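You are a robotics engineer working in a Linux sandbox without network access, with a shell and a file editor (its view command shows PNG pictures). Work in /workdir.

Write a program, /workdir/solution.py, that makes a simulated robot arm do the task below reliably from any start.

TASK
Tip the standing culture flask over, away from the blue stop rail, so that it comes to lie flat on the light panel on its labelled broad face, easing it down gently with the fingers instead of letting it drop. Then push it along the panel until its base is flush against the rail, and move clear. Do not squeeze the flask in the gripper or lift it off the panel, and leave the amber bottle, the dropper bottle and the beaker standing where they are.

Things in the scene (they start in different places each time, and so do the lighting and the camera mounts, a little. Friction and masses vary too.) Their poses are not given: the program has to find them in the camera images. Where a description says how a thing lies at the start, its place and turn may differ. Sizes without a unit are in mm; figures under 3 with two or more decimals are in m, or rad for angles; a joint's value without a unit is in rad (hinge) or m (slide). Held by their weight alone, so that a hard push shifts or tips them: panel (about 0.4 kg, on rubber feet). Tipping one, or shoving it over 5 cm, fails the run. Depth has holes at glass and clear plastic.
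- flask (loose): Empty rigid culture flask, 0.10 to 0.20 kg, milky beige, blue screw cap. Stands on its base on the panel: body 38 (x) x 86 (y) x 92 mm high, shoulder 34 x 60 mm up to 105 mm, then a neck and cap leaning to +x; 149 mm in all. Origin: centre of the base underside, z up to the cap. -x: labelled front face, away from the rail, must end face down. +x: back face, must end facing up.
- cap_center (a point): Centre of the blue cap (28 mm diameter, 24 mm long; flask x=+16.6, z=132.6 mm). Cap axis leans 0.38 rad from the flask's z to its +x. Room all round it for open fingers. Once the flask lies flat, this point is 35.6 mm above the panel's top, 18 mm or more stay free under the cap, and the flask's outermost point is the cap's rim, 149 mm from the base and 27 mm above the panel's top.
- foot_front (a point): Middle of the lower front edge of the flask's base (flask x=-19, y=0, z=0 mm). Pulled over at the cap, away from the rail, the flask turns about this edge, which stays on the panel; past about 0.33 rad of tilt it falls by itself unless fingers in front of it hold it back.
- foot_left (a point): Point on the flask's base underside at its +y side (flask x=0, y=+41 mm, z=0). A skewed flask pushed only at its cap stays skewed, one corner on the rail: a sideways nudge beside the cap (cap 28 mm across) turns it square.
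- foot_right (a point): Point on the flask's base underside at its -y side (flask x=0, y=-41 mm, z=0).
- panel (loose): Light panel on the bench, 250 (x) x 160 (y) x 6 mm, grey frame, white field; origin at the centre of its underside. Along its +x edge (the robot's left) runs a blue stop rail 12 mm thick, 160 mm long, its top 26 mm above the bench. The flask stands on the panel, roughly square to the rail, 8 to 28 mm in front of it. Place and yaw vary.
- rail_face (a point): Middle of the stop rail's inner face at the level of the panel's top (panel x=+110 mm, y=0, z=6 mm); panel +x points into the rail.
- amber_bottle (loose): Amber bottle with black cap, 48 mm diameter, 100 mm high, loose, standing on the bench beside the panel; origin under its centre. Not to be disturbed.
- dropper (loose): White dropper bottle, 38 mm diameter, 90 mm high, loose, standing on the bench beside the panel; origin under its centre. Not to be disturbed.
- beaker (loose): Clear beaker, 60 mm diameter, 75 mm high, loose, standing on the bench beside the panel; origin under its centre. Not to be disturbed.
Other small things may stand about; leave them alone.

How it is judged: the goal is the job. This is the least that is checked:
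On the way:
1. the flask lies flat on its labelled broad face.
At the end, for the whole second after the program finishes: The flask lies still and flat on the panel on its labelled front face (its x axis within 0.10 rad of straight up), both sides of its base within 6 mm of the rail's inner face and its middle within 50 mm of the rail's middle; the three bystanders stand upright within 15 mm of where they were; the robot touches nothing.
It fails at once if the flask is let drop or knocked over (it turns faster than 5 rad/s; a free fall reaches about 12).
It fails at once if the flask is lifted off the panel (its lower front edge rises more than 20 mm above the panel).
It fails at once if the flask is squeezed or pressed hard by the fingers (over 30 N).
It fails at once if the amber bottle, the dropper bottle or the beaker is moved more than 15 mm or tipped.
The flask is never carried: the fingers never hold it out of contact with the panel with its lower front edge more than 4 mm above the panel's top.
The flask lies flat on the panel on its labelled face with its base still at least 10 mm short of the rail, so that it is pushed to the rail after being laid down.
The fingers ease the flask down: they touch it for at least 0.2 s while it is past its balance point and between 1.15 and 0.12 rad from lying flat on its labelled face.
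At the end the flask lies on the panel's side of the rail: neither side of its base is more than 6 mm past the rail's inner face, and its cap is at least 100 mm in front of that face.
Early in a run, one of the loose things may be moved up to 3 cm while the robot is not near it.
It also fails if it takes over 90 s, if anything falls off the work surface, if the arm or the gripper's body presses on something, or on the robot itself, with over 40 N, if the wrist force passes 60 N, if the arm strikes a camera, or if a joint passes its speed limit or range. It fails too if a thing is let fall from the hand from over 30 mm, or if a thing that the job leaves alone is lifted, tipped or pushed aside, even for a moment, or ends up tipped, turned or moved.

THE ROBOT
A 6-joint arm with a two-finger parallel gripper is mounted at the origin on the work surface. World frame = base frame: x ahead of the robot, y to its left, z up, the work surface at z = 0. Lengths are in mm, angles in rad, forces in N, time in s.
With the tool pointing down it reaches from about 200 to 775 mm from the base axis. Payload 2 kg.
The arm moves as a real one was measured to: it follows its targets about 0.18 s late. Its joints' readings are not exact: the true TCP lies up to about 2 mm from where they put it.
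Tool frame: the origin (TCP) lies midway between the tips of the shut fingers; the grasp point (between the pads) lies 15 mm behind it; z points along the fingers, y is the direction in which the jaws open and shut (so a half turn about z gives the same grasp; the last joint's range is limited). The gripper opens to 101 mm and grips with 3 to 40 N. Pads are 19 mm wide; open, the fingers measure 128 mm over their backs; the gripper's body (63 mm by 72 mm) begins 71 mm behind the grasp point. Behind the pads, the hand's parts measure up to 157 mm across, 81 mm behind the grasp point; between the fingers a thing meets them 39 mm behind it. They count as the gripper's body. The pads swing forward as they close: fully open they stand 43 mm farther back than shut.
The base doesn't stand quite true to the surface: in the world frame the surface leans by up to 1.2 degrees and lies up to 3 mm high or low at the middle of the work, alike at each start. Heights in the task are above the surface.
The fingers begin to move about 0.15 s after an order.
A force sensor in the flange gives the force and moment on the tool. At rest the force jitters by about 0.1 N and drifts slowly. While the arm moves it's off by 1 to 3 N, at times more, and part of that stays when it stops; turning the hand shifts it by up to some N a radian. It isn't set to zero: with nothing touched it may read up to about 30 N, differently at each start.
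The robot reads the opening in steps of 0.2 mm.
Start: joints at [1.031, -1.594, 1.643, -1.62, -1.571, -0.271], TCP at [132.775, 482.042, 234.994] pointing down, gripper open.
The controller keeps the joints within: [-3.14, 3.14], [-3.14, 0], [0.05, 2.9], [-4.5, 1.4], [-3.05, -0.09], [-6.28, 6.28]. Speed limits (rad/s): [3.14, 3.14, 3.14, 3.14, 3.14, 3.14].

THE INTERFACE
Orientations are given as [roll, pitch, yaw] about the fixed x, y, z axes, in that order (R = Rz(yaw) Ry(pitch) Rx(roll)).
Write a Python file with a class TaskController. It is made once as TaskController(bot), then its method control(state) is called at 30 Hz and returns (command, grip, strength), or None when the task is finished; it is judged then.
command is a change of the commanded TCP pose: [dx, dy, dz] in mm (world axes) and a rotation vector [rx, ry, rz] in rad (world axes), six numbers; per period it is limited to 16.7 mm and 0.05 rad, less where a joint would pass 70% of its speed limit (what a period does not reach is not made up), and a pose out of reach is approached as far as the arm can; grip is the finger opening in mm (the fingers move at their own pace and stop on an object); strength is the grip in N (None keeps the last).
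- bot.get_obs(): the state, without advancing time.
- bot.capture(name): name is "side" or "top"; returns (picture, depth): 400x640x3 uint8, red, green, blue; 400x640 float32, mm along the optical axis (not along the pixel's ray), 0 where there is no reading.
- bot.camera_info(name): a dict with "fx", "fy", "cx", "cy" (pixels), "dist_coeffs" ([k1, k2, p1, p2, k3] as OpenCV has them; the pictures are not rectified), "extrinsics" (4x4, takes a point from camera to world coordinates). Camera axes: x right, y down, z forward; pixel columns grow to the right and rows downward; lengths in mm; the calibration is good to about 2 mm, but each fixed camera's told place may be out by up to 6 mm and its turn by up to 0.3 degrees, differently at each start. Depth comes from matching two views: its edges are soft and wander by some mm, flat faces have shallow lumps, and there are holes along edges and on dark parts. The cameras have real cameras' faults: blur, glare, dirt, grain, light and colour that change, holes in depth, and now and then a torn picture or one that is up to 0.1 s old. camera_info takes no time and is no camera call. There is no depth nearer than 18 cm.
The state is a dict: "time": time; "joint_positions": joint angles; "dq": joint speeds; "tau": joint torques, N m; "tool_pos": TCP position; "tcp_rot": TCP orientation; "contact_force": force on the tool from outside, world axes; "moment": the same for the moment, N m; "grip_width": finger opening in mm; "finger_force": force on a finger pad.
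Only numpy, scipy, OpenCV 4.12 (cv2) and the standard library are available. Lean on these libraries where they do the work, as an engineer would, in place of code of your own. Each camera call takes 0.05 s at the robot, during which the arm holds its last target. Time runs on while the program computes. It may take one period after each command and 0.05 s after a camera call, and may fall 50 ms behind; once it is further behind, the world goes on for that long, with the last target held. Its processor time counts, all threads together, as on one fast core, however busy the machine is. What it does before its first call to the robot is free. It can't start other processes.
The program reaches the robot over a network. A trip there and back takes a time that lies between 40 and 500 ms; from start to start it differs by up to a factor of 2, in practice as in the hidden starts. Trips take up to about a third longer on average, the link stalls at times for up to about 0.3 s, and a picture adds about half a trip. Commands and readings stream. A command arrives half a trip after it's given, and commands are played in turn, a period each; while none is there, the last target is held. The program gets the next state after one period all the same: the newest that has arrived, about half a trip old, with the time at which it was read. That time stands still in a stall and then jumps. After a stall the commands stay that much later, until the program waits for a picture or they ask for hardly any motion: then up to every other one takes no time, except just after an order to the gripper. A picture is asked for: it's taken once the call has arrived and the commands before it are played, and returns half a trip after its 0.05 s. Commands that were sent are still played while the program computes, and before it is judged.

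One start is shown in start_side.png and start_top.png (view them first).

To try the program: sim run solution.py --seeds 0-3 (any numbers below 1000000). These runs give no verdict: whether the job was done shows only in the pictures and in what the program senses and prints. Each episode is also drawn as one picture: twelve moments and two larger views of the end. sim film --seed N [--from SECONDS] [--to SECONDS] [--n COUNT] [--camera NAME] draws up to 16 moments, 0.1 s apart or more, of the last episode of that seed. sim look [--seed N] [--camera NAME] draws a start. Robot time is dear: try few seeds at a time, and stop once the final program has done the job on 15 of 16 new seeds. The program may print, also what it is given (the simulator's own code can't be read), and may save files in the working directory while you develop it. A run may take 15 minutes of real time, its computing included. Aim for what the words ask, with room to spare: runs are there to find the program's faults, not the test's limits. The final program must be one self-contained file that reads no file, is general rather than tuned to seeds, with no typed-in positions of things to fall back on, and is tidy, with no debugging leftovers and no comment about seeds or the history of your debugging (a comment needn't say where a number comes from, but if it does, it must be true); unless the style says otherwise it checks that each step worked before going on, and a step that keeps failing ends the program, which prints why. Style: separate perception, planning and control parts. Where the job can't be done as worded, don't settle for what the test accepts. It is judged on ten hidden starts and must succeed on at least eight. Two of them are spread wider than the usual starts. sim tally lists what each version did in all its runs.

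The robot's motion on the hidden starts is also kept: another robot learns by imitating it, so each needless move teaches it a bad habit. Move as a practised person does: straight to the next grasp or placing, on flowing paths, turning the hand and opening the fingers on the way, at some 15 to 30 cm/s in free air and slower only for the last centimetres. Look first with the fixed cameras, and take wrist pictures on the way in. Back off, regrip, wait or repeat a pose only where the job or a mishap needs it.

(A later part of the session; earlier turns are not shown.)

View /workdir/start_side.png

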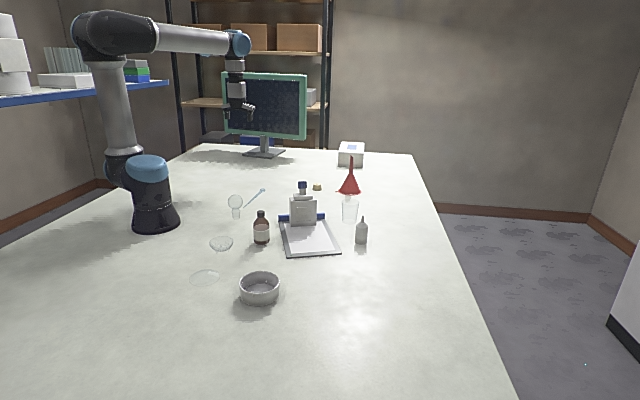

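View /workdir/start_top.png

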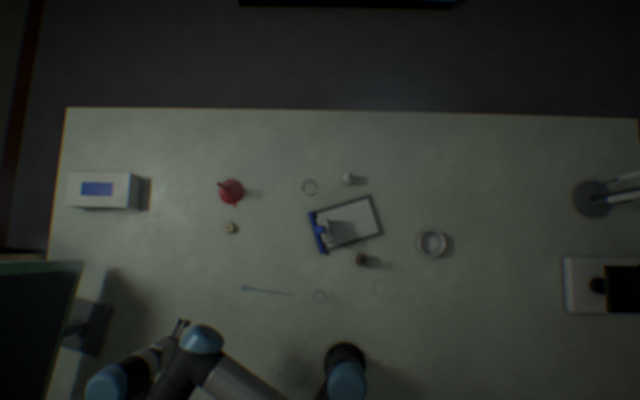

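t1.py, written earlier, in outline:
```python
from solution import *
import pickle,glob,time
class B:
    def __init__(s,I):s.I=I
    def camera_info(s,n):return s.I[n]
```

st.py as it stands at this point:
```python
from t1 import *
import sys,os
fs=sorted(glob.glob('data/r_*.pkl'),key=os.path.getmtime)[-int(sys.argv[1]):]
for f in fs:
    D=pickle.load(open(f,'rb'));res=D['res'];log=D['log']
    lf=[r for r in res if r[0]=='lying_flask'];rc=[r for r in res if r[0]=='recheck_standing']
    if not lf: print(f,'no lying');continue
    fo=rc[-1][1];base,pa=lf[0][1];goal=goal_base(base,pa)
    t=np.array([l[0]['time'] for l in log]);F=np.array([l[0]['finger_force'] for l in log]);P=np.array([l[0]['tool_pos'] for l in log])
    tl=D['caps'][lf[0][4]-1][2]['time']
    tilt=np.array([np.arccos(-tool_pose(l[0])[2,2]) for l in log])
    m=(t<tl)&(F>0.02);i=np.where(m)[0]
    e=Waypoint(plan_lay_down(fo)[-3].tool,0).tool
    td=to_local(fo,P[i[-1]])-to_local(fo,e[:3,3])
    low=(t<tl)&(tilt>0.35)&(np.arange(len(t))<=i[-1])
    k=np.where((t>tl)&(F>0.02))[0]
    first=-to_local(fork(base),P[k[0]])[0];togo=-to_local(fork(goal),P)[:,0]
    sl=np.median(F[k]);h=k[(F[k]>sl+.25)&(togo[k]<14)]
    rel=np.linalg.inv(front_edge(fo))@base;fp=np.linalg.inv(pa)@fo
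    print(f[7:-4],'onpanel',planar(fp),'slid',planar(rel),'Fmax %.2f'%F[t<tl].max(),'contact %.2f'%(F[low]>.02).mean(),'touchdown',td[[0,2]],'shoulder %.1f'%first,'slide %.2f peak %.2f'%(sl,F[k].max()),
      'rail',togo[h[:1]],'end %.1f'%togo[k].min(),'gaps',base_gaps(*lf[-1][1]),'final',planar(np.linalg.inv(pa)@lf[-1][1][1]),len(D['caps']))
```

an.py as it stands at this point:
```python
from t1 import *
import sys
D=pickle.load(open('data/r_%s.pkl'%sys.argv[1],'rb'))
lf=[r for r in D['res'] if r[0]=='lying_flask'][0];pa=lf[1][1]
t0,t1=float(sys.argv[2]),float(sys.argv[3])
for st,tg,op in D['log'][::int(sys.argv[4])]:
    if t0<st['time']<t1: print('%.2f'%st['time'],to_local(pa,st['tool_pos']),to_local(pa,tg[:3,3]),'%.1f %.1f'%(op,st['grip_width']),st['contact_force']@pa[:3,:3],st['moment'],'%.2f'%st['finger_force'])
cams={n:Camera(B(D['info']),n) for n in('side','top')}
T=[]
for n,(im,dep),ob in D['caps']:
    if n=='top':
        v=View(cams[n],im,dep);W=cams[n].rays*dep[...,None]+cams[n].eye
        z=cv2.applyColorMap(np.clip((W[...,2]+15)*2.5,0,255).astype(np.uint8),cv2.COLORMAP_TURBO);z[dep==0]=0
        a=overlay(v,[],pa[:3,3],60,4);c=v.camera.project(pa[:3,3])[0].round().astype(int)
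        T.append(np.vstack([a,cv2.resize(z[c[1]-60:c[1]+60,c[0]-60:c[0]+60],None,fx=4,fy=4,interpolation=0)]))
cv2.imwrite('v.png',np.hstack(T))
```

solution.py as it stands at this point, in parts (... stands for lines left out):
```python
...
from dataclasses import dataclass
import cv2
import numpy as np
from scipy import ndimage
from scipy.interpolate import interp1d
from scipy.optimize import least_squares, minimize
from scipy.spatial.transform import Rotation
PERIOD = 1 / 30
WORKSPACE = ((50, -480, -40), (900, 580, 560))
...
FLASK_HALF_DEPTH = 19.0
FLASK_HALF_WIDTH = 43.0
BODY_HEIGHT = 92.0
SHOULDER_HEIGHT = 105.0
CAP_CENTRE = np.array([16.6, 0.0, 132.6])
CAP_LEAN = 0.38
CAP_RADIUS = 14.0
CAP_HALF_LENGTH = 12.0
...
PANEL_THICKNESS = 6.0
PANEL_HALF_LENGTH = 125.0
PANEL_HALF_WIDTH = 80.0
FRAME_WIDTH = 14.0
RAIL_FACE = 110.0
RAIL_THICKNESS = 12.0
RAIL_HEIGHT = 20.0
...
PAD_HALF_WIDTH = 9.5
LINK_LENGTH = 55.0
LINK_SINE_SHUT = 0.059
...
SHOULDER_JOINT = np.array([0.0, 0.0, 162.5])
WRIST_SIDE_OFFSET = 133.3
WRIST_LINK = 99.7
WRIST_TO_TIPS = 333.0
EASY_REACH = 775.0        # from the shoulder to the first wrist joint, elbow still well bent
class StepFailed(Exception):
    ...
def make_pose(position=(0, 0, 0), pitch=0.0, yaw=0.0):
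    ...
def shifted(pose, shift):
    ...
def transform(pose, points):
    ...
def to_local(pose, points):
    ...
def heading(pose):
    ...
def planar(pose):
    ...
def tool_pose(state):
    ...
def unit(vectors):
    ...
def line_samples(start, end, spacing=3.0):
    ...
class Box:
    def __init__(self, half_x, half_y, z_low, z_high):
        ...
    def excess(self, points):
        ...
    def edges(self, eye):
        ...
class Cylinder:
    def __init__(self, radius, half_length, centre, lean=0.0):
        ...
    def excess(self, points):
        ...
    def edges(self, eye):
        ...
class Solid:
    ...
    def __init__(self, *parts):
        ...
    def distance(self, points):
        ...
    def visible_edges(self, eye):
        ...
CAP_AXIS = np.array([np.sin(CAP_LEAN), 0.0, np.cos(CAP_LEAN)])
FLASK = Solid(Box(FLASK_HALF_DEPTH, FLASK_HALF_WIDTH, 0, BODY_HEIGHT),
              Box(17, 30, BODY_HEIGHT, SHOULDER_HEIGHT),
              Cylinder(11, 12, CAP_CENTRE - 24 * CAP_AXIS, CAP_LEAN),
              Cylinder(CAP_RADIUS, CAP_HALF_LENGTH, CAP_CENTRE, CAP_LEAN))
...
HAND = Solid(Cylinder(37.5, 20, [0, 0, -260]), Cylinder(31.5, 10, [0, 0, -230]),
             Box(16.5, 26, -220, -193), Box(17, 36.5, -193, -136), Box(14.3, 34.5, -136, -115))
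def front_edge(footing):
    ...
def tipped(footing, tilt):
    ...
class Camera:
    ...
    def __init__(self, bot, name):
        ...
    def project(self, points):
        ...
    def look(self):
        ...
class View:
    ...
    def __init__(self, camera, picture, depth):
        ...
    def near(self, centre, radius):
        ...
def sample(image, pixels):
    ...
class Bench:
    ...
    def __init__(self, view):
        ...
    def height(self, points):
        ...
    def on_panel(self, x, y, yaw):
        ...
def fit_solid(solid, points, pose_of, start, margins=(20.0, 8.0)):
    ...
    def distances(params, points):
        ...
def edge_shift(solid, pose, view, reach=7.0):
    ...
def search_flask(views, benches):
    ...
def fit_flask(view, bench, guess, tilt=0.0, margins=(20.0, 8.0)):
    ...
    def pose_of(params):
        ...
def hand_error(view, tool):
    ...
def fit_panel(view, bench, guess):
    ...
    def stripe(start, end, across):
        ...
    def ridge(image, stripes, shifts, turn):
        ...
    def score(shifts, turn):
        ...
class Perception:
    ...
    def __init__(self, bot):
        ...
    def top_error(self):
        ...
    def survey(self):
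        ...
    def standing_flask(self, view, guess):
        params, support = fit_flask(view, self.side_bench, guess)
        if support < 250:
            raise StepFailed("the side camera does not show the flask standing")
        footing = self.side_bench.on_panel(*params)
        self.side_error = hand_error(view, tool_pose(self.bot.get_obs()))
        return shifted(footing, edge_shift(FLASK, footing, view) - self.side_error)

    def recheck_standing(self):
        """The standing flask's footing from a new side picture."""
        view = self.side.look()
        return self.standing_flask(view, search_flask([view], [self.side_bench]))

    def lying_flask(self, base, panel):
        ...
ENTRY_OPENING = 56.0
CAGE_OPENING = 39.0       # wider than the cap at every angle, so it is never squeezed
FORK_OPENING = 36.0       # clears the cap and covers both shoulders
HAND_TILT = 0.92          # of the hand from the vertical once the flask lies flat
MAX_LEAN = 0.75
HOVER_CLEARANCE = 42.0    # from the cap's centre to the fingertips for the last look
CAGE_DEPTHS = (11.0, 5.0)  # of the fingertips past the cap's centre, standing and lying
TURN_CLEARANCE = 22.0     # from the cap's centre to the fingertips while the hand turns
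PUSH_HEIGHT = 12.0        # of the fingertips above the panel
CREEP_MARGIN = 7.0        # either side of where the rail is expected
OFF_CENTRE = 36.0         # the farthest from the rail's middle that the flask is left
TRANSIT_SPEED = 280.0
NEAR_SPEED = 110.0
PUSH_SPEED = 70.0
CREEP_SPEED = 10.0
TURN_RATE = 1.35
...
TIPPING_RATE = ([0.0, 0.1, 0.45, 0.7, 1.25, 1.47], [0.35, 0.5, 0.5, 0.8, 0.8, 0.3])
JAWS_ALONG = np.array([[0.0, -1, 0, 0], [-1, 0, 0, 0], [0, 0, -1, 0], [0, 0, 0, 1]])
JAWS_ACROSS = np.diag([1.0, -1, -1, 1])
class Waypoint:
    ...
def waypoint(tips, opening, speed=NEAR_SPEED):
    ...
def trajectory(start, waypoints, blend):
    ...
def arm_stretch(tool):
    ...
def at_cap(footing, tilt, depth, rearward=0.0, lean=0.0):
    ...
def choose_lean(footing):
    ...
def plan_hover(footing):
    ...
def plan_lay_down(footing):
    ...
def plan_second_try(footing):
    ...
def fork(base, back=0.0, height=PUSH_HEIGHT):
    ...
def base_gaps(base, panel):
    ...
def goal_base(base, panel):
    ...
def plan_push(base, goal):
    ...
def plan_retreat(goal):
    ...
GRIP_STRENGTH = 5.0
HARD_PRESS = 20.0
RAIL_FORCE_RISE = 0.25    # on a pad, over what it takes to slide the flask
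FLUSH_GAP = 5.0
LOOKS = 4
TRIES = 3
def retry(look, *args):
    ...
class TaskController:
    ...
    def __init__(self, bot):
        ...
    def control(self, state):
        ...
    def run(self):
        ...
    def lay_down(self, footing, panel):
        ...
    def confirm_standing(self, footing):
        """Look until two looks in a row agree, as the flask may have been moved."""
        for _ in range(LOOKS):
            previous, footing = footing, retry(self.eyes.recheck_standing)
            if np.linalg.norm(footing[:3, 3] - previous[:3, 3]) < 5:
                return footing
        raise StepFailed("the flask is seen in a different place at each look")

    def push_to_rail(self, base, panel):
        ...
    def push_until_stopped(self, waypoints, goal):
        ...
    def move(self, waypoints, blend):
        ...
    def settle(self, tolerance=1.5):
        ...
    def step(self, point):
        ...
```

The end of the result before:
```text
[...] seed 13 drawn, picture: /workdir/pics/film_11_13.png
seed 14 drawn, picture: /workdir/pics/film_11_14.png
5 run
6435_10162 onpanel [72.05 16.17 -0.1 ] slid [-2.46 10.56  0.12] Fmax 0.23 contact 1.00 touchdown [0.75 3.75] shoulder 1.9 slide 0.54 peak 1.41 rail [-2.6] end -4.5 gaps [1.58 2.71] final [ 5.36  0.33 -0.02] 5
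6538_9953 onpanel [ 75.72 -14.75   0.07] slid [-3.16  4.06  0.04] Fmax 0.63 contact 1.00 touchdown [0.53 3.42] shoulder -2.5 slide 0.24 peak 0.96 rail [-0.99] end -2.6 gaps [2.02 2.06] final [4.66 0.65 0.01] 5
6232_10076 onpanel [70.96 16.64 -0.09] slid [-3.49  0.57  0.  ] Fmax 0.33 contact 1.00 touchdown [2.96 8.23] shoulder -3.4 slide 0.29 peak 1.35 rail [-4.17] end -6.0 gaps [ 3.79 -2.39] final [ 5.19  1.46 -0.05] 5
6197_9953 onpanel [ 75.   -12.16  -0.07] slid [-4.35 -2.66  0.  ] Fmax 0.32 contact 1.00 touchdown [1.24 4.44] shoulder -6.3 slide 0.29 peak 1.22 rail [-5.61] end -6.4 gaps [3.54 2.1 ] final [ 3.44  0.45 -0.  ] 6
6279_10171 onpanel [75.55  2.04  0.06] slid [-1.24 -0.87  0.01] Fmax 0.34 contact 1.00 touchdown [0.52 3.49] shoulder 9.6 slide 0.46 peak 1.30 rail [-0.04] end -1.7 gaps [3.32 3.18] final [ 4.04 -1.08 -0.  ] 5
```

```bash
cd /workdir; cat > ov.py <<'E'
from t1 import *
import sys,os
fs=sorted(glob.glob('data/r_*.pkl'),key=os.path.getmtime)[-int(sys.argv[1]):]
if len(sys.argv)>2: fs=['data/r_%s.pkl'%k for k in sys.argv[2:]]
PAN=np.vstack([line_samples([110,-80,20],[110,80,20]),line_samples([122,-80,20],[122,80,20]),line_samples([-125,80,0],[125,80,0]),line_samples([-125,-80,0],[125,-80,0]),line_samples([-125,-80,0],[-125,80,0])])[::2,:3]
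rows=[]
for f in fs:
    D=pickle.load(open(f,'rb'));cams={n:Camera(B(D['info']),n) for n in('side','top')};T=[]
    rc=[r for r in D['res'] if r[0]=='recheck_standing'][-1];n,(im,dep),ob=D['caps'][rc[4]-1]
    T.append(overlay(View(cams[n],im,dep),[(FLASK,shifted(rc[1],rc[2]),(0,0,255)),(HAND,shifted(tool_pose(ob),rc[2]),(0,0,255))],rc[1][:3,3]+[0,0,230],90,2))
    lf=[r for r in D['res'] if r[0]=='lying_flask']
    for r in (lf[0],lf[-1]):
        n,(im,dep),ob=D['caps'][r[4]-1];e=r[2]+r[3];v=View(cams[n],im,dep);b,pa=[shifted(x,e) for x in r[1]]
        it=[(FLASK,tipped(b@make_pose([19,0,0]),np.pi/2),(0,0,255)),(PAN,pa,(0,255,0))]
        if r is lf[0]: it.append((FLASK,tipped(shifted(rc[1],e),np.pi/2),(255,255,0)))
        T.append(overlay(v,it,pa[:3,3],45,4))
        W=cams[n].rays*dep[...,None]+cams[n].eye;z=cv2.applyColorMap(np.clip((W[...,2]+15)*2.5,0,255).astype(np.uint8),cv2.COLORMAP_TURBO);z[dep==0]=0
        c=v.camera.project(pa[:3,3])[0].round().astype(int);T.append(cv2.resize(z[c[1]-45:c[1]+45,c[0]-45:c[0]+45],None,fx=4,fy=4,interpolation=0))
    cv2.putText(T[0],f[7:-4],(5,20),0,.6,(0,255,255),2);rows.append(np.hstack(T))
cv2.imwrite('v.png',np.vstack(rows))
E
python3 an.py 6232_10076 6.3 7.3 1 | cut -c1-130; python3 an.py 6279_10171 9.2 10.4 2| cut -c1-130; python3 ov.py 5
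```

View /workdir/v.png

```text
6.32 [-56.63  28.24  61.65] [-64.78  28.94  47.3 ] 39.0 39.0 [23.6   3.08  7.42] [-1.28  0.6  -0.69] 0.22
6.35 [-57.92  28.36  59.61] [-65.35  29.    46.02] 39.0 39.0 [22.96  2.57  7.29] [-1.29  0.59 -0.66] 0.22
6.38 [-59.08  28.48  57.69] [-65.89  29.06  44.75] 39.0 39.0 [22.93  2.11  7.83] [-1.3   0.61 -0.68] 0.22
6.42 [-60.15  28.58  55.87] [-66.4   29.12  43.51] 39.0 39.0 [23.29  2.4   8.73] [-1.3   0.61 -0.68] 0.22
6.45 [-61.11  28.68  54.15] [-66.9   29.18  42.28] 39.0 39.0 [22.88  2.2   7.89] [-1.32  0.62 -0.67] 0.22
6.48 [-61.99  28.76  52.54] [-67.38  29.23  41.04] 39.0 39.0 [22.77  2.1   7.42] [-1.32  0.6  -0.67] 0.22
6.52 [-62.81  28.79  51.03] [-67.85  29.29  39.8 ] 39.0 39.0 [23.14  2.05  6.86] [-1.34  0.6  -0.67] 0.22
6.55 [-63.53  28.87  49.55] [-68.3   29.34  38.56] 39.0 39.0 [22.94  1.49  7.53] [-1.34  0.61 -0.67] 0.22
6.58 [-64.2   28.96  48.14] [-68.74  29.39  37.31] 39.0 39.0 [23.11  2.68  7.37] [-1.35  0.6  -0.68] 0.22
6.62 [-64.82  29.03  46.79] [-69.19  29.44  36.09] 39.0 39.0 [23.18  3.33  6.86] [-1.35  0.59 -0.67] 0.22
6.65 [-65.41  29.09  45.47] [-69.67  29.5   34.99] 39.3 39.0 [22.54  3.24  7.12] [-1.35  0.61 -0.66] 0.23
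6.68 [-65.97  29.15  44.17] [-70.24  29.56  34.12] 39.9 39.0 [22.12  3.58  6.76] [-1.34  0.59 -0.66] 0.23
6.72 [-66.5  29.2  42.9] [-70.94  29.63  33.59] 40.9 39.0 [21.66  3.34  7.03] [-1.37  0.6  -0.66] 0.23
6.75 [-67.01  29.26  41.64] [-71.78  29.71  33.43] 42.6 39.0 [22.09  3.49  7.61] [-1.37  0.62 -0.65] 0.23
6.78 [-67.5   29.32  40.38] [-72.77  29.8   33.63] 44.8 39.0 [22.04  2.41  7.21] [-1.37  0.61 -0.63] 0.23
6.78 [-67.5   29.32  40.38] [-73.89  29.9   34.1 ] 47.2 39.0 [22.04  2.41  7.21] [-1.37  0.61 -0.63] 0.23
6.78 [-67.5   29.32  40.38] [-75.19  30.01  34.8 ] 49.8 39.0 [22.04  2.41  7.21] [-1.37  0.61 -0.63] 0.23
6.78 [-67.5   29.32  40.38] [-76.76  30.15  35.69] 52.0 39.0 [22.04  2.41  7.21] [-1.37  0.61 -0.63] 0.23
6.78 [-67.5   29.32  40.38] [-78.68  30.32  36.81] 53.8 39.0 [22.04  2.41  7.21] [-1.37  0.61 -0.63] 0.23
6.95 [-70.11  29.62  35.29] [-80.92  30.52  38.14] 55.0 40.2 [22.8   3.69  7.59] [-1.31  0.61 -0.65] 0.00
6.98 [-70.57  29.64  34.75] [-83.31  30.73  39.57] 55.6 41.3 [21.61  2.78  7.87] [-1.31  0.62 -0.64] 0.00
7.02 [-70.93  29.66  34.34] [-85.57  30.93  40.92] 55.9 42.4 [21.7   2.12  8.23] [-1.3   0.62 -0.63] 0.00
7.04 [-71.15  29.68  34.12] [-87.4   31.1   42.02] 56.0 42.6 [21.49  1.91  8.25] [-1.29  0.61 -0.64] 0.00
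7.08 [-71.61  29.73  33.92] [-88.66  31.21  42.78] 56.0 42.6 [22.5   2.19  7.84] [-1.28  0.59 -0.65] 0.00
7.12 [-72.13  29.8   33.92] [-89.36  31.27  43.2 ] 56.0 42.6 [22.46  2.47  7.76] [-1.29  0.6  -0.64] 0.00
7.15 [-72.84  29.88  34.08] [-89.64  31.3   43.37] 56.0 44.2 [22.98  2.39  7.92] [-1.28  0.6  -0.64] 0.00
7.18 [-73.77  29.99  34.4 ] [-89.71  31.3   43.41] 56.0 46.4 [22.45  2.48  7.83] [-1.29  0.58 -0.64] 0.00
7.22 [-74.92  30.09  34.93] [-89.71  31.3   43.41] 56.0 49.0 [22.91  2.91  7.7 ] [-1.28  0.57 -0.64] 0.00
7.24 [-75.95  30.17  35.46] [-89.71  31.3   43.41] 56.0 50.7 [23.22  3.41  8.45] [-1.28  0.59 -0.64] 0.00
9.23 [-76.56 -10.32  41.51] [-73.78  -9.89  17.54] 50.2 54.9 [ 2.9  -8.12 -2.44] [-0.01  0.02  0.01] 0.00
9.30 [-75.93 -10.25  36.96] [-72.65  -9.81  11.83] 48.5 53.8 [ 4.45 -7.84 -2.3 ] [-0.02  0.03 -0.01] 0.00
9.37 [-75.29 -10.17  31.22] [-70.96  -9.68   8.13] 46.5 52.5 [ 3.31 -8.69 -4.1 ] [-0.03  0.03  0.  ] 0.00
9.43 [-74.58 -10.07  24.93] [-68.68  -9.5    6.6 ] 44.0 51.2 [ 2.51 -8.91 -3.12] [-0.03  0.03  0.01] 0.00
9.49 [-73.78  -9.95  19.59] [-65.9   -9.28   6.59] 41.3 49.9 [ 3.39 -8.56 -2.93] [-0.02 -0.   -0.01] 0.00
9.56 [-72.53  -9.78  14.42] [-62.72  -9.     7.1 ] 39.0 48.2 [ 3.54 -8.68 -3.67] [-0.03 -0.   -0.  ] 0.00
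9.62 [-70.84  -9.59  10.75] [-59.1   -8.63   7.52] 37.2 46.1 [ 3.46 -8.6  -2.96] [-0.05  0.01  0.01] 0.00
9.70 [-68.38  -9.37   8.5 ] [-55.    -8.16   7.74] 36.3 43.2 [ 2.08 -7.85 -2.77] [-0.26  0.15  0.01] 0.18
9.76 [-66.13  -9.18   7.79] [-50.55  -7.61   7.82] 36.0 41.0 [ 2.29 -7.18 -2.81] [-0.3   0.14 -0.01] 0.22
9.82 [-63.09  -8.93   7.58] [-45.95  -7.03   7.83] 36.0 38.7 [ 1.4  -8.59 -3.52] [-0.32  0.13  0.02] 0.21
9.90 [-59.12  -8.55   7.62] [-41.32  -6.45   7.83] 36.0 37.0 [ 3.04 -7.85 -4.51] [-0.07  0.02  0.  ] 0.13
9.96 [-55.72  -8.2    7.71] [-36.69  -5.86   7.83] 36.0 36.3 [ 2.04 -7.9  -3.57] [-0.32  0.09  0.03] 0.45
10.03 [-51.49  -7.72   7.78] [-32.06  -5.28   7.83] 36.0 36.0 [ 2.09 -8.71 -4.28] [-0.22 -0.06  0.02] 0.39
10.09 [-47.04  -7.17   7.8 ] [-27.49  -4.71   7.83] 36.0 36.0 [ 1.85 -9.57 -3.38] [-0.2  -0.04  0.02] 0.35
10.17 [-41.93  -6.53   7.81] [-23.2   -4.21   7.83] 36.0 36.0 [ 2.65 -9.45 -3.43] [-0.2  -0.04 -0.  ] 0.34
10.23 [-37.35  -5.96   7.82] [-19.44  -3.85   7.83] 36.0 36.0 [ 2.27 -8.28 -3.41] [-0.19 -0.04  0.02] 0.35
10.30 [-32.78  -5.39   7.82] [-16.37  -3.64   7.83] 36.0 36.0 [ 2.72 -9.3  -4.34] [-0.18 -0.05  0.01] 0.35
10.36 [-28.9   -4.92   7.83] [-14.    -3.57   7.83] 36.0 36.0 [ 2.31 -7.97 -3.76] [-0.18 -0.04  0.  ] 0.35
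```

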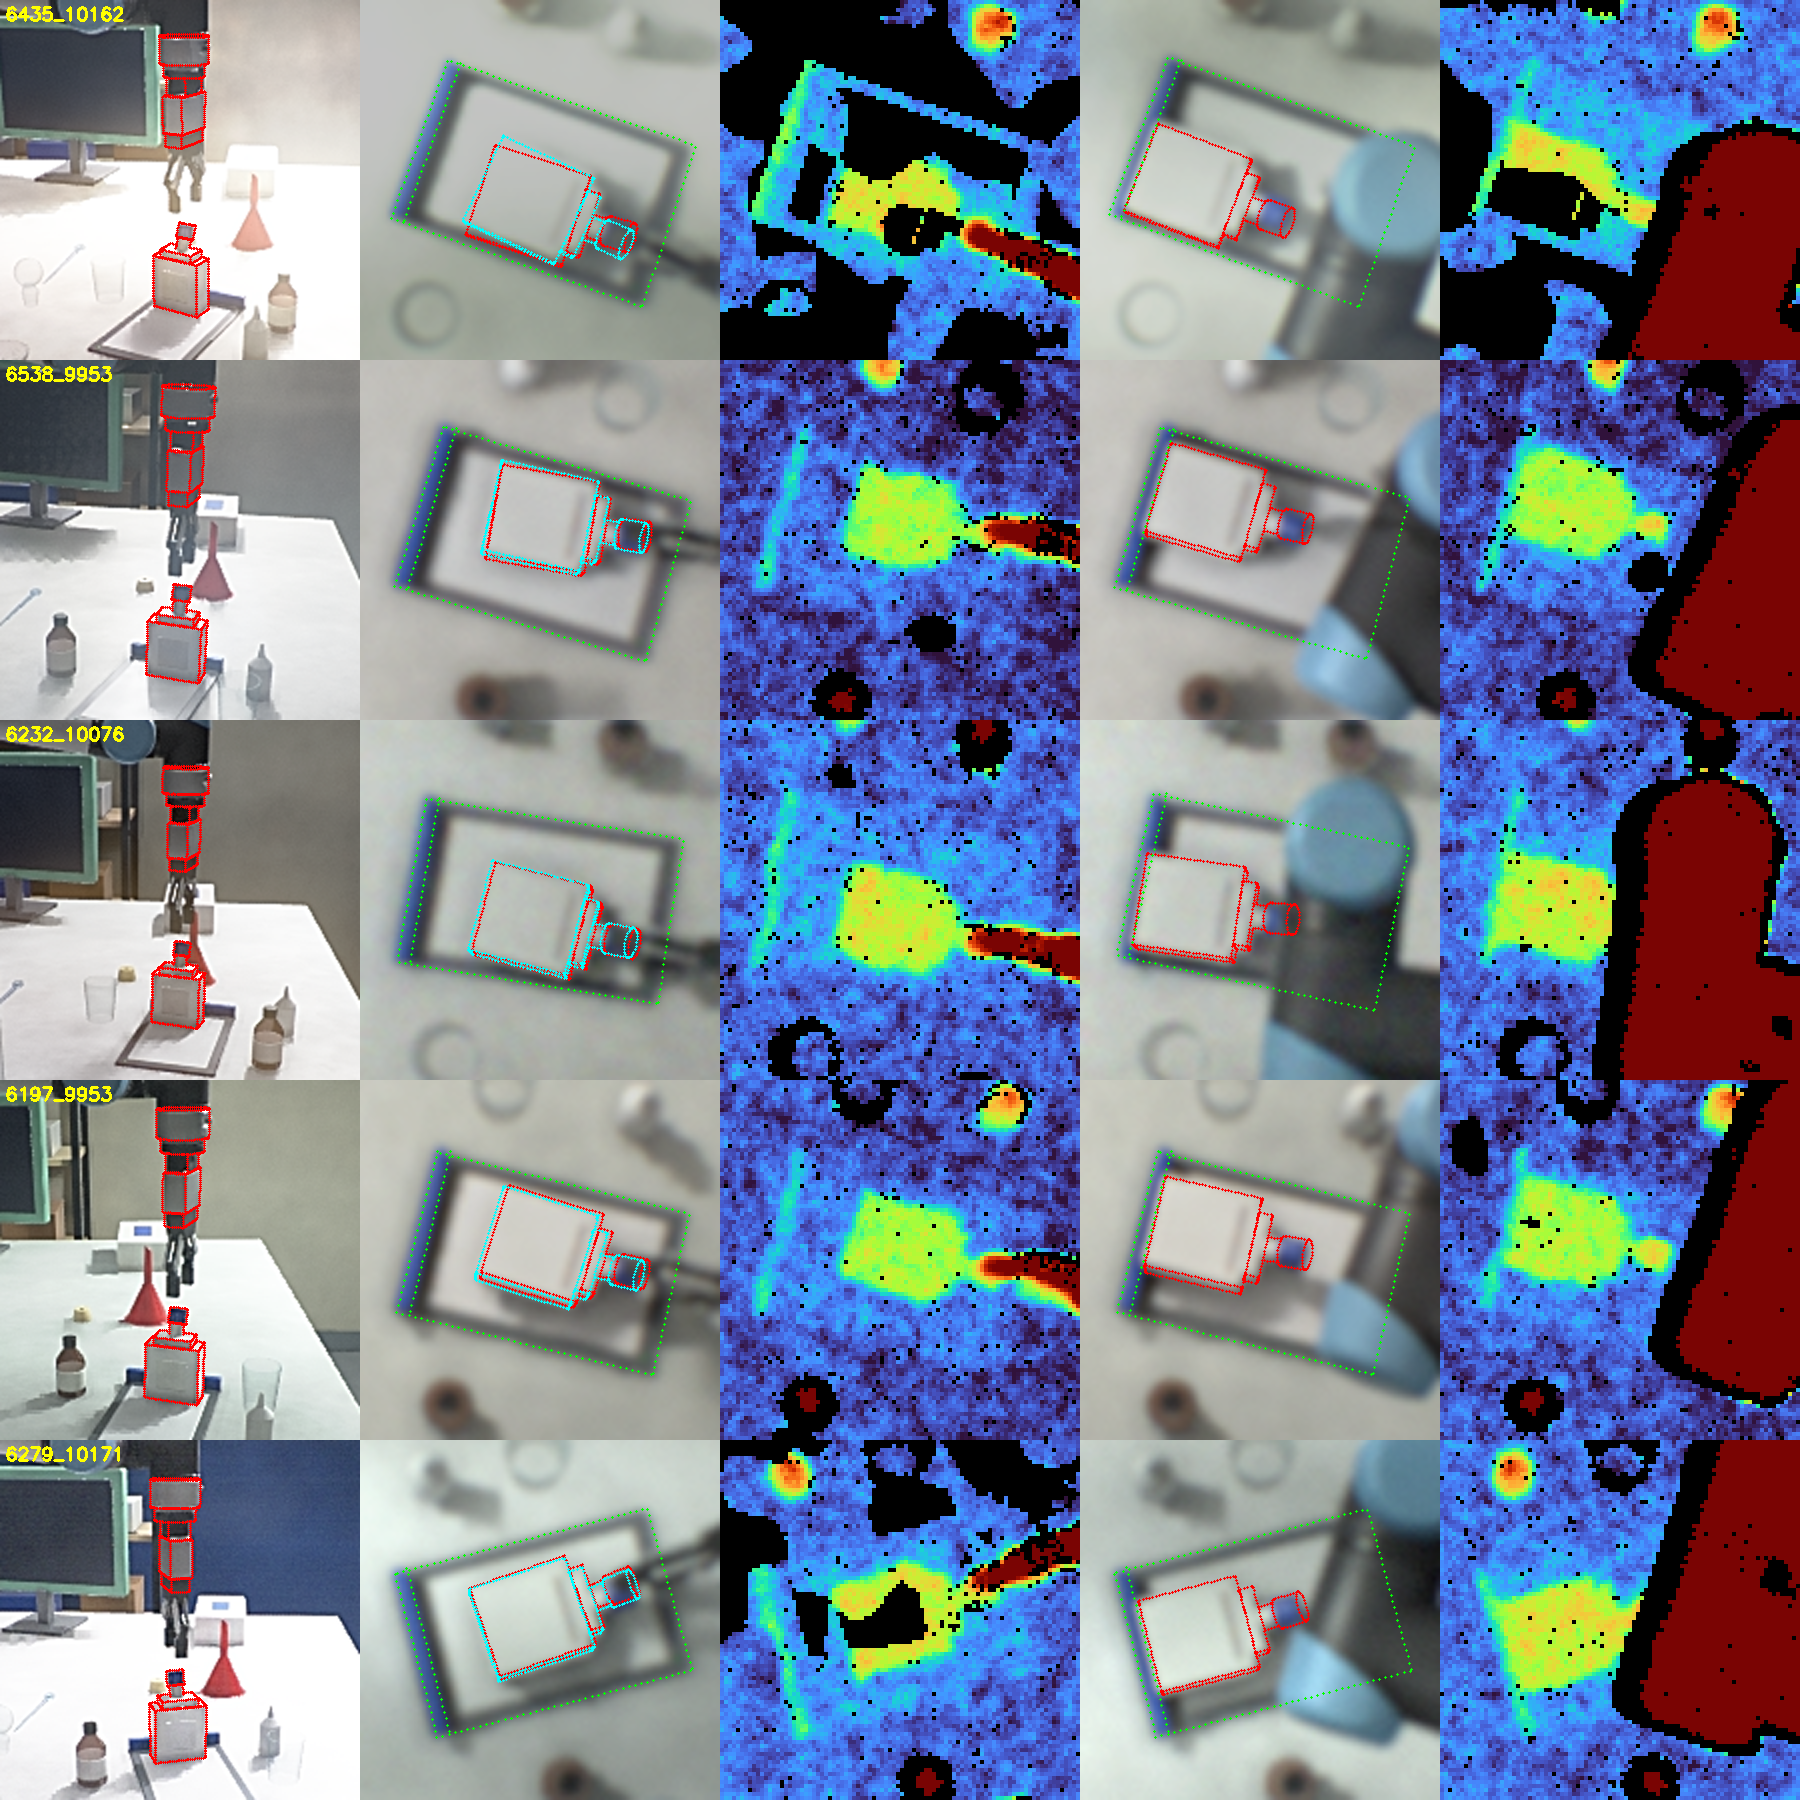

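```bash
cd /workdir; cat > ov2.py <<'E'
from t1 import *
import sys,os
fs=sorted(glob.glob('data/r_*.pkl'),key=os.path.getmtime)[-int(sys.argv[1]):]
class OB(Box):
    def __init__(s,y,*a): Box.__init__(s,*a); s.pose[1,3]=y
FING=Solid(OB(34.7,9.5,6.7,-40,-10),OB(-34.7,9.5,6.7,-40,-10))
T=[];T2=[]
for f in fs:
    D=pickle.load(open(f,'rb'));cams={n:Camera(B(D['info']),n) for n in('side','top')}
    rc=[r for r in D['res'] if r[0]=='recheck_standing'][-1]
    r=[r for r in D['res'] if r[0]=='lying_flask'][0]
    n,(im,dep),ob=D['caps'][r[4]-1];e=r[2]+r[3];v=View(cams[n],im,dep);tool=tool_pose(ob)
    fl=tipped(shifted(rc[1],e),np.pi/2)
    try: he=hand_error(v,tool)
    except StepFailed: he=e*np.nan
    print(f,'chain',e,'hand',he,'diff',(he-e)@fl[:3,:3][:,[2,1,0]],'flask edges',edge_shift(FLASK,fl,v)@rc[1][:3,:3],'speed',abs(ob['dq']).max().round(3))
    T.append(overlay(v,[(FLASK,fl,(255,255,0)),(HAND,shifted(tool,e),(0,0,255)),(FING,shifted(tool,e),(0,0,255))],transform(tool,[0,0,-60]),52,6))
    n,(im,dep),ob=D['caps'][rc[4]-1];tool=shifted(tool_pose(ob),rc[2])
    T2.append(overlay(View(cams[n],im,dep),[(FLASK,shifted(rc[1],rc[2]),(0,0,255)),(HAND,tool,(0,0,255)),(FING,tool,(0,0,255))],rc[1][:3,3]+[0,0,230],52,6))
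cv2.imwrite('v.png',np.vstack([np.hstack(T[:3]),np.hstack(T[3:]),np.hstack(T2[3:])]))
E
python3 ov2.py 6
```

View /workdir/v.png

```text
data/r_6363_9996.pkl chain [-2.58  5.01 -0.45] hand [-4.17  6.77 -1.71] diff [-2.17  0.91 -1.28] flask edges [ 2.22  0.21 -0.22] speed 0.024
data/r_6435_10162.pkl chain [-7.71 -1.1   4.8 ] hand [-5.07 -0.37  1.76] diff [-1.78 -2.09 -3.04] flask edges [-1.6  -1.29  0.11] speed 0.075
data/r_6538_9953.pkl chain [ 1.36 -1.88 -3.66] hand [-1.51 -0.87 -7.1 ] diff [-0.4   2.99 -3.46] flask edges [ 0.6  -0.38  0.01] speed 0.066
data/r_6232_10076.pkl chain [8.25 2.99 2.15] hand [3.27 2.24 0.04] diff [ 2.03  4.59 -2.13] flask edges [-1.46  1.67 -0.31] speed 0.068
data/r_6197_9953.pkl chain [ 2.12  6.13 -1.1 ] hand [-0.2   4.16 -3.68] diff [ 2.6   1.62 -2.57] flask edges [-1.63 -3.07  0.67] speed 0.062
data/r_6279_10171.pkl chain [-2.35  2.9   0.82] hand [-2.53  4.47 -1.05] diff [-1.53 -0.36 -1.88] flask edges [ 0.94  1.25 -0.22] speed 0.091
```

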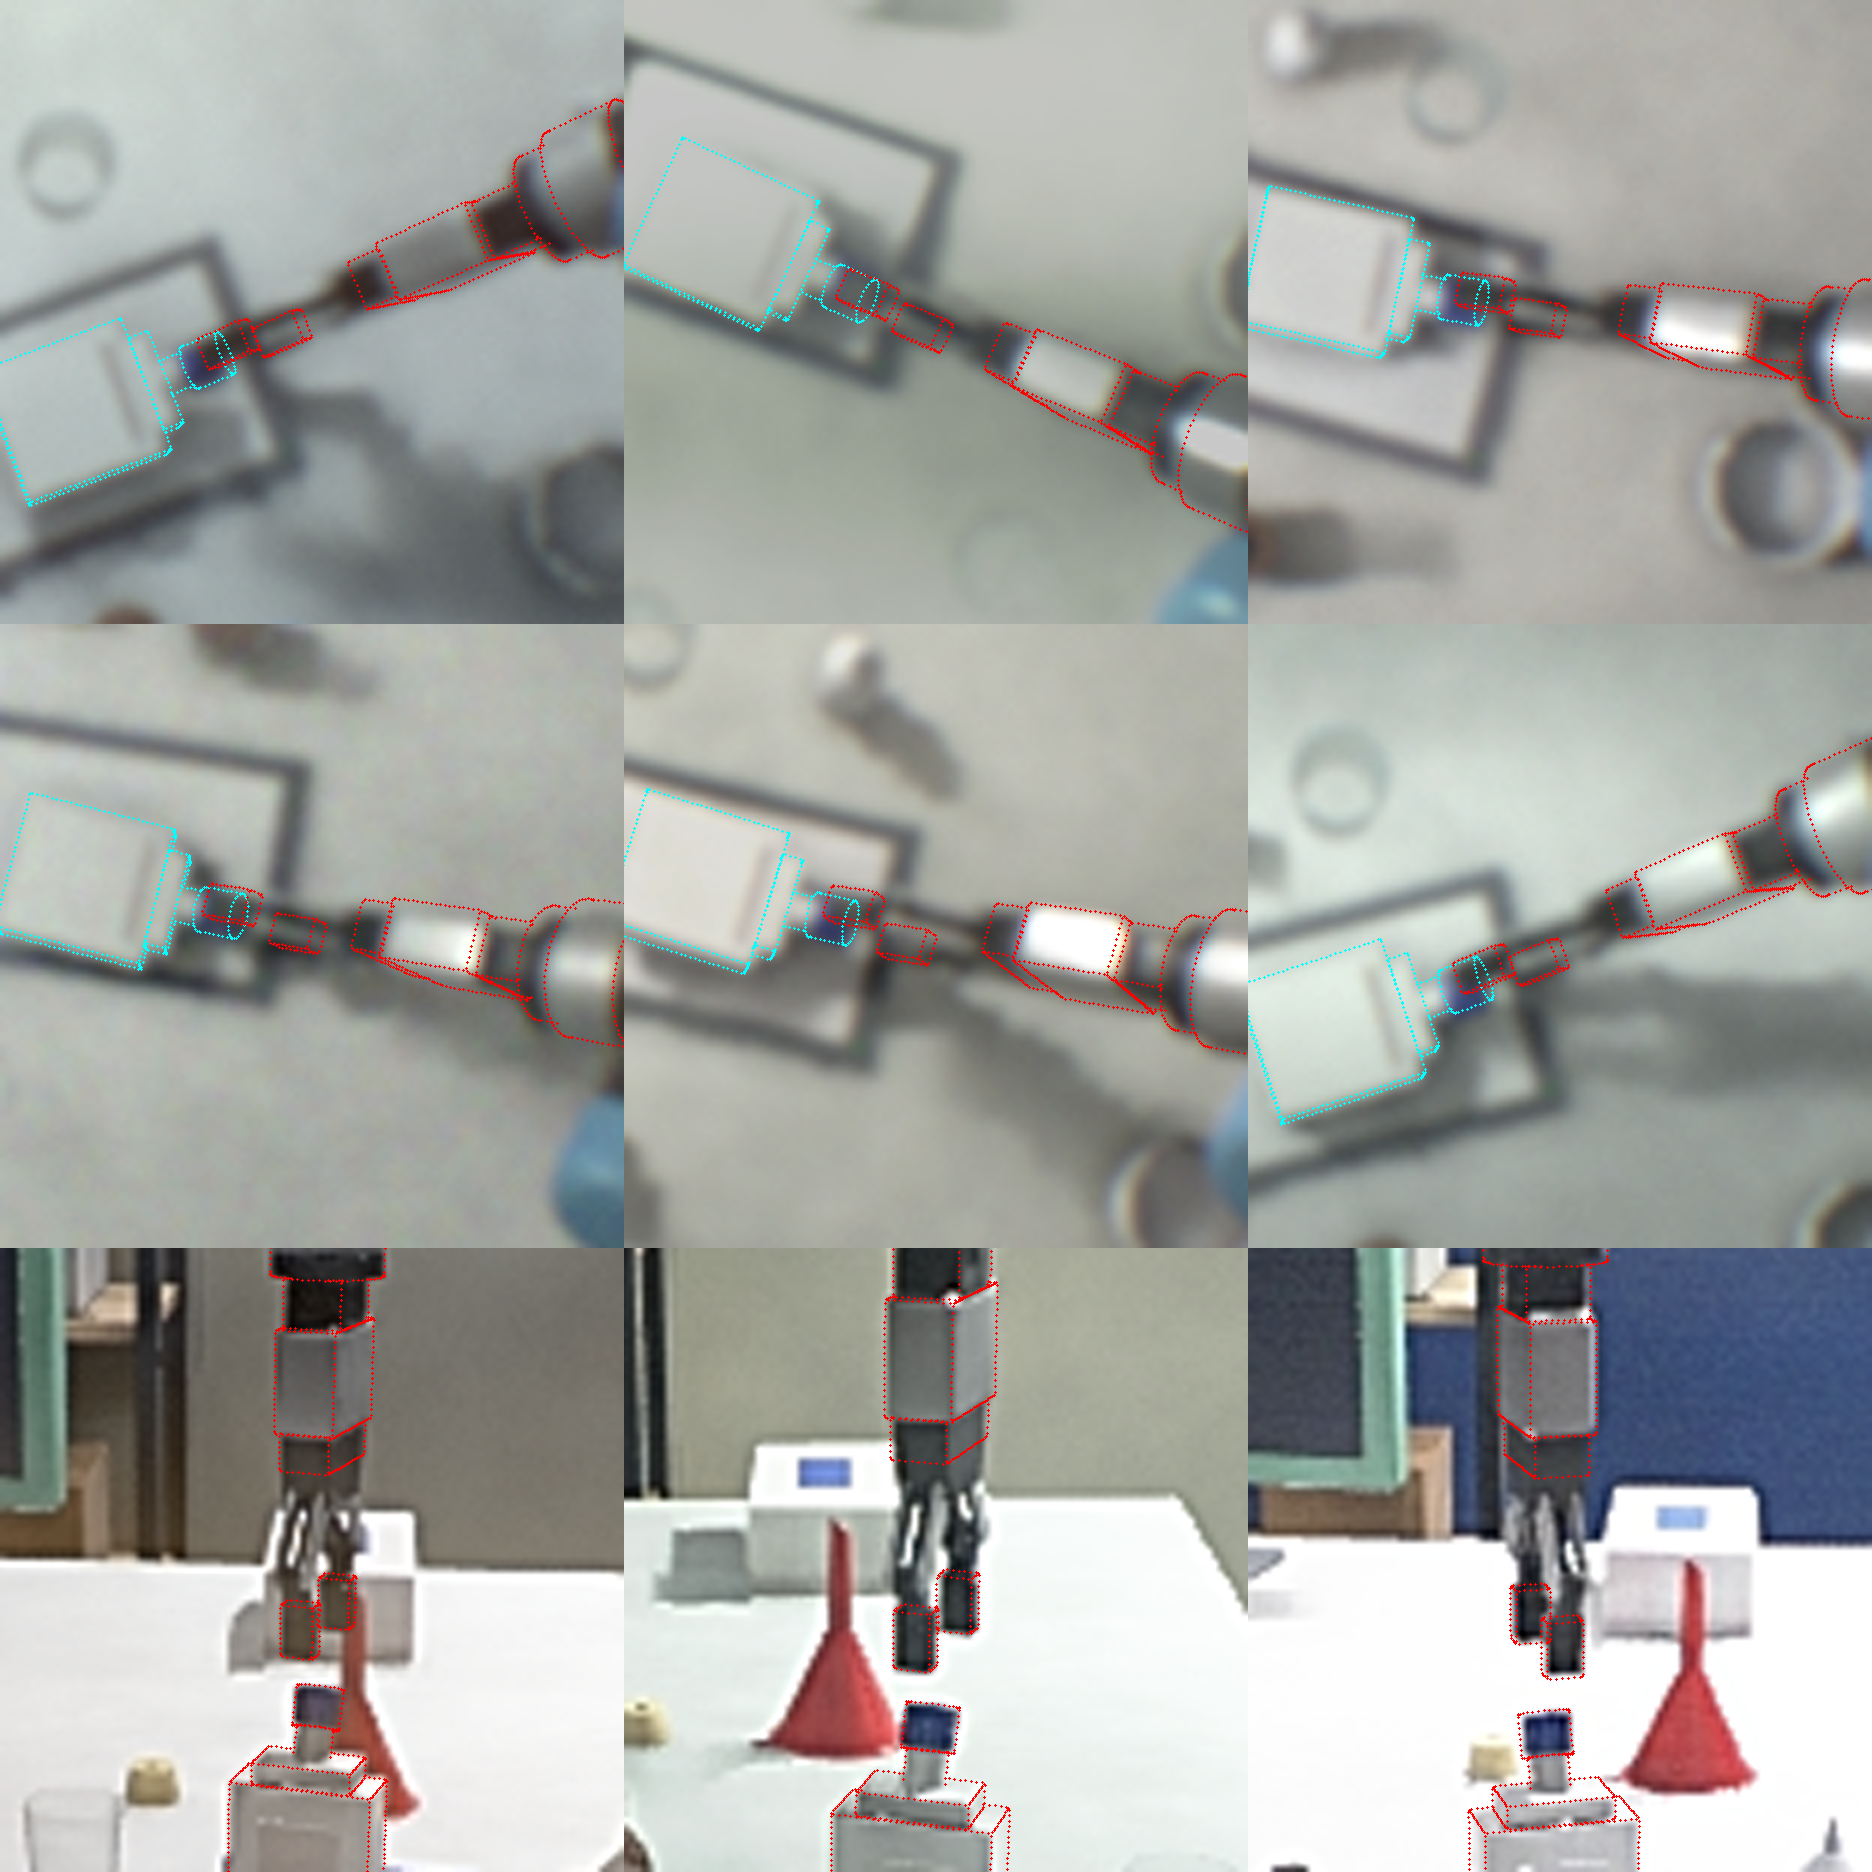

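```bash
cd /workdir; sim film --seed 14 --camera close; sim film --seed 14 --from 9.0 --to 10.2 --n 6 --camera side; python3 an.py 6279_10171 7.4 10.2 1| cut -c1-130 | awk 'NR%3==0 || NR>62'
```

```text
picture: /workdir/pics/part_0_14.png
7.57 [-85.17  -7.87  43.03] [-85.46  -7.9   43.32] 56.0 56.0 [ 5.58 -7.76 -3.26] [-1.49 -0.38 -0.06] 0.00
7.67 [-85.37  -7.87  43.19] [-85.17  -7.97  43.47] 56.0 56.0 [ 5.49 -7.78 -3.15] [-1.48 -0.38 -0.07] 0.00
7.76 [-85.48  -7.82  43.2 ] [-84.63  -8.11  43.76] 56.0 56.0 [ 5.33 -7.8  -3.23] [-1.51 -0.37 -0.06] 0.00
7.86 [-85.42  -7.72  43.19] [-83.98  -8.28  44.11] 56.0 56.0 [ 5.33 -7.16 -2.77] [-1.5  -0.39 -0.04] 0.00
7.97 [-84.95  -7.69  43.26] [-83.32  -8.45  44.47] 56.0 56.0 [ 5.01 -9.3  -3.26] [-1.45 -0.43 -0.07] 0.00
8.06 [-84.25  -7.77  43.43] [-82.66  -8.62  44.82] 56.0 56.0 [ 5.28 -7.8  -3.23] [-1.33 -0.48 -0.08] 0.00
8.16 [-83.42  -7.88  43.68] [-82.    -8.79  45.17] 56.0 56.0 [ 5.06 -9.74 -2.61] [-1.19 -0.51 -0.09] 0.00
8.26 [-82.74  -8.1   44.05] [-81.34  -8.96  45.53] 56.0 56.0 [ 4.73 -7.75 -3.14] [-1.07 -0.58 -0.08] 0.00
8.36 [-82.16  -8.27  44.32] [-80.68  -9.13  45.88] 56.0 56.0 [ 3.93 -8.38 -2.64] [-0.96 -0.58 -0.08] 0.00
8.47 [-81.51  -8.52  44.67] [-80.02  -9.3   46.24] 56.0 56.0 [ 4.54 -6.9  -3.12] [-0.84 -0.58 -0.11] 0.00
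8.57 [-80.93  -8.78  45.  ] [-79.36  -9.47  46.59] 56.0 56.0 [ 3.5  -8.87 -5.04] [-0.69 -0.56 -0.09] 0.00
8.66 [-80.42  -9.05  45.32] [-78.7   -9.64  46.95] 56.0 56.0 [ 3.3  -8.32 -3.19] [-0.56 -0.52 -0.08] 0.00
8.77 [-79.81  -9.38  45.7 ] [-78.04  -9.81  47.29] 56.0 56.0 [ 2.9  -8.26 -2.98] [-0.44 -0.45 -0.07] 0.00
8.86 [-79.29  -9.67  46.04] [-77.35  -9.96  46.87] 55.9 56.0 [ 2.21 -8.51 -3.47] [-0.33 -0.4  -0.06] 0.00
8.97 [-78.66 -10.01  46.4 ] [-76.56 -10.04  43.18] 55.1 56.0 [ 2.67 -9.27 -3.54] [-0.21 -0.29 -0.02] 0.00
9.07 [-78.   -10.26  46.35] [-75.61 -10.02  35.05] 53.6 56.0 [ 4.43 -7.04 -3.82] [-0.1  -0.17 -0.02] 0.00
9.16 [-77.25 -10.36  44.78] [-74.58  -9.95  24.47] 51.6 55.7 [ 3.28 -9.01 -2.96] [-0.04 -0.04  0.  ] 0.00
9.27 [-76.25 -10.29  39.42] [-73.27  -9.85  14.47] 49.4 54.4 [ 3.91 -7.67 -2.46] [-0.02  0.03 -0.01] 0.00
9.37 [-75.29 -10.17  31.22] [-70.96  -9.68   8.13] 46.5 52.5 [ 3.31 -8.69 -4.1 ] [-0.03  0.03  0.  ] 0.00
9.47 [-74.15 -10.01  21.82] [-67.34  -9.4    6.46] 42.7 50.4 [ 3.1  -9.73 -2.4 ] [-0.02  0.03 -0.  ] 0.00
9.56 [-72.53  -9.78  14.42] [-62.72  -9.     7.1 ] 39.0 48.2 [ 3.54 -8.68 -3.67] [-0.03 -0.   -0.  ] 0.00
9.60 [-71.52  -9.66  11.93] [-60.97  -8.83   7.34] 38.0 46.9 [ 3.7  -7.98 -3.06] [-0.04  0.02  0.  ] 0.00
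9.62 [-70.84  -9.59  10.75] [-59.1   -8.63   7.52] 37.2 46.1 [ 3.46 -8.6  -2.96] [-0.05  0.01  0.01] 0.00
9.67 [-69.55  -9.47   9.28] [-57.11  -8.41   7.65] 36.7 44.5 [ 2.9  -9.49 -3.18] [-0.04  0.01 -0.01] 0.00
9.70 [-68.38  -9.37   8.5 ] [-55.    -8.16   7.74] 36.3 43.2 [ 2.08 -7.85 -2.77] [-0.26  0.15  0.01] 0.18
9.73 [-67.14  -9.26   8.02] [-52.81  -7.89   7.79] 36.1 41.9 [ 2.86 -8.77 -2.39] [-0.1   0.06  0.01] 0.11
9.76 [-66.13  -9.18   7.79] [-50.55  -7.61   7.82] 36.0 41.0 [ 2.29 -7.18 -2.81] [-0.3   0.14 -0.01] 0.22
9.80 [-64.29  -9.03   7.61] [-48.26  -7.32   7.83] 36.0 39.4 [ 2.75 -8.83 -3.68] [-0.04  0.03  0.02] 0.09
9.82 [-63.09  -8.93   7.58] [-45.95  -7.03   7.83] 36.0 38.7 [ 1.4  -8.59 -3.52] [-0.32  0.13  0.02] 0.21
9.86 [-61.39  -8.77   7.57] [-43.63  -6.74   7.83] 36.0 37.8 [ 1.49 -8.36 -3.86] [-0.29  0.11  0.02] 0.19
9.90 [-59.12  -8.55   7.62] [-41.32  -6.45   7.83] 36.0 37.0 [ 3.04 -7.85 -4.51] [-0.07  0.02  0.  ] 0.13
9.93 [-57.19  -8.34   7.66] [-39.    -6.15   7.83] 36.0 36.5 [ 2.78 -8.36 -3.4 ] [-0.1   0.05  0.  ] 0.22
9.96 [-55.72  -8.2    7.71] [-36.69  -5.86   7.83] 36.0 36.3 [ 2.04 -7.9  -3.57] [-0.32  0.09  0.03] 0.45
9.99 [-53.64  -7.96   7.75] [-34.37  -5.57   7.83] 36.0 36.2 [ 2.05 -9.14 -3.88] [-0.28 -0.09 -0.01] 0.46
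10.03 [-51.49  -7.72   7.78] [-32.06  -5.28   7.83] 36.0 36.0 [ 2.09 -8.71 -4.28] [-0.22 -0.06  0.02] 0.39
10.07 [-48.73  -7.38   7.8 ] [-29.76  -4.99   7.83] 36.0 36.0 [ 1.25 -9.59 -4.03] [-0.2  -0.04  0.03] 0.36
10.09 [-47.04  -7.17   7.8 ] [-27.49  -4.71   7.83] 36.0 36.0 [ 1.85 -9.57 -3.38] [-0.2  -0.04  0.02] 0.35
10.13 [-44.21  -6.82   7.81] [-25.29  -4.44   7.83] 36.0 36.0 [ 1.3  -8.66 -3.4 ] [-0.19 -0.05  0.02] 0.35
10.17 [-41.93  -6.53   7.81] [-23.2   -4.21   7.83] 36.0 36.0 [ 2.65 -9.45 -3.43] [-0.2  -0.04 -0.  ] 0.34
10.19 [-40.21  -6.32   7.82] [-21.24  -4.01   7.83] 36.0 36.0 [ 2.22 -8.78 -4.37] [-0.18 -0.03  0.01] 0.34
refused: cameras: side, top
```

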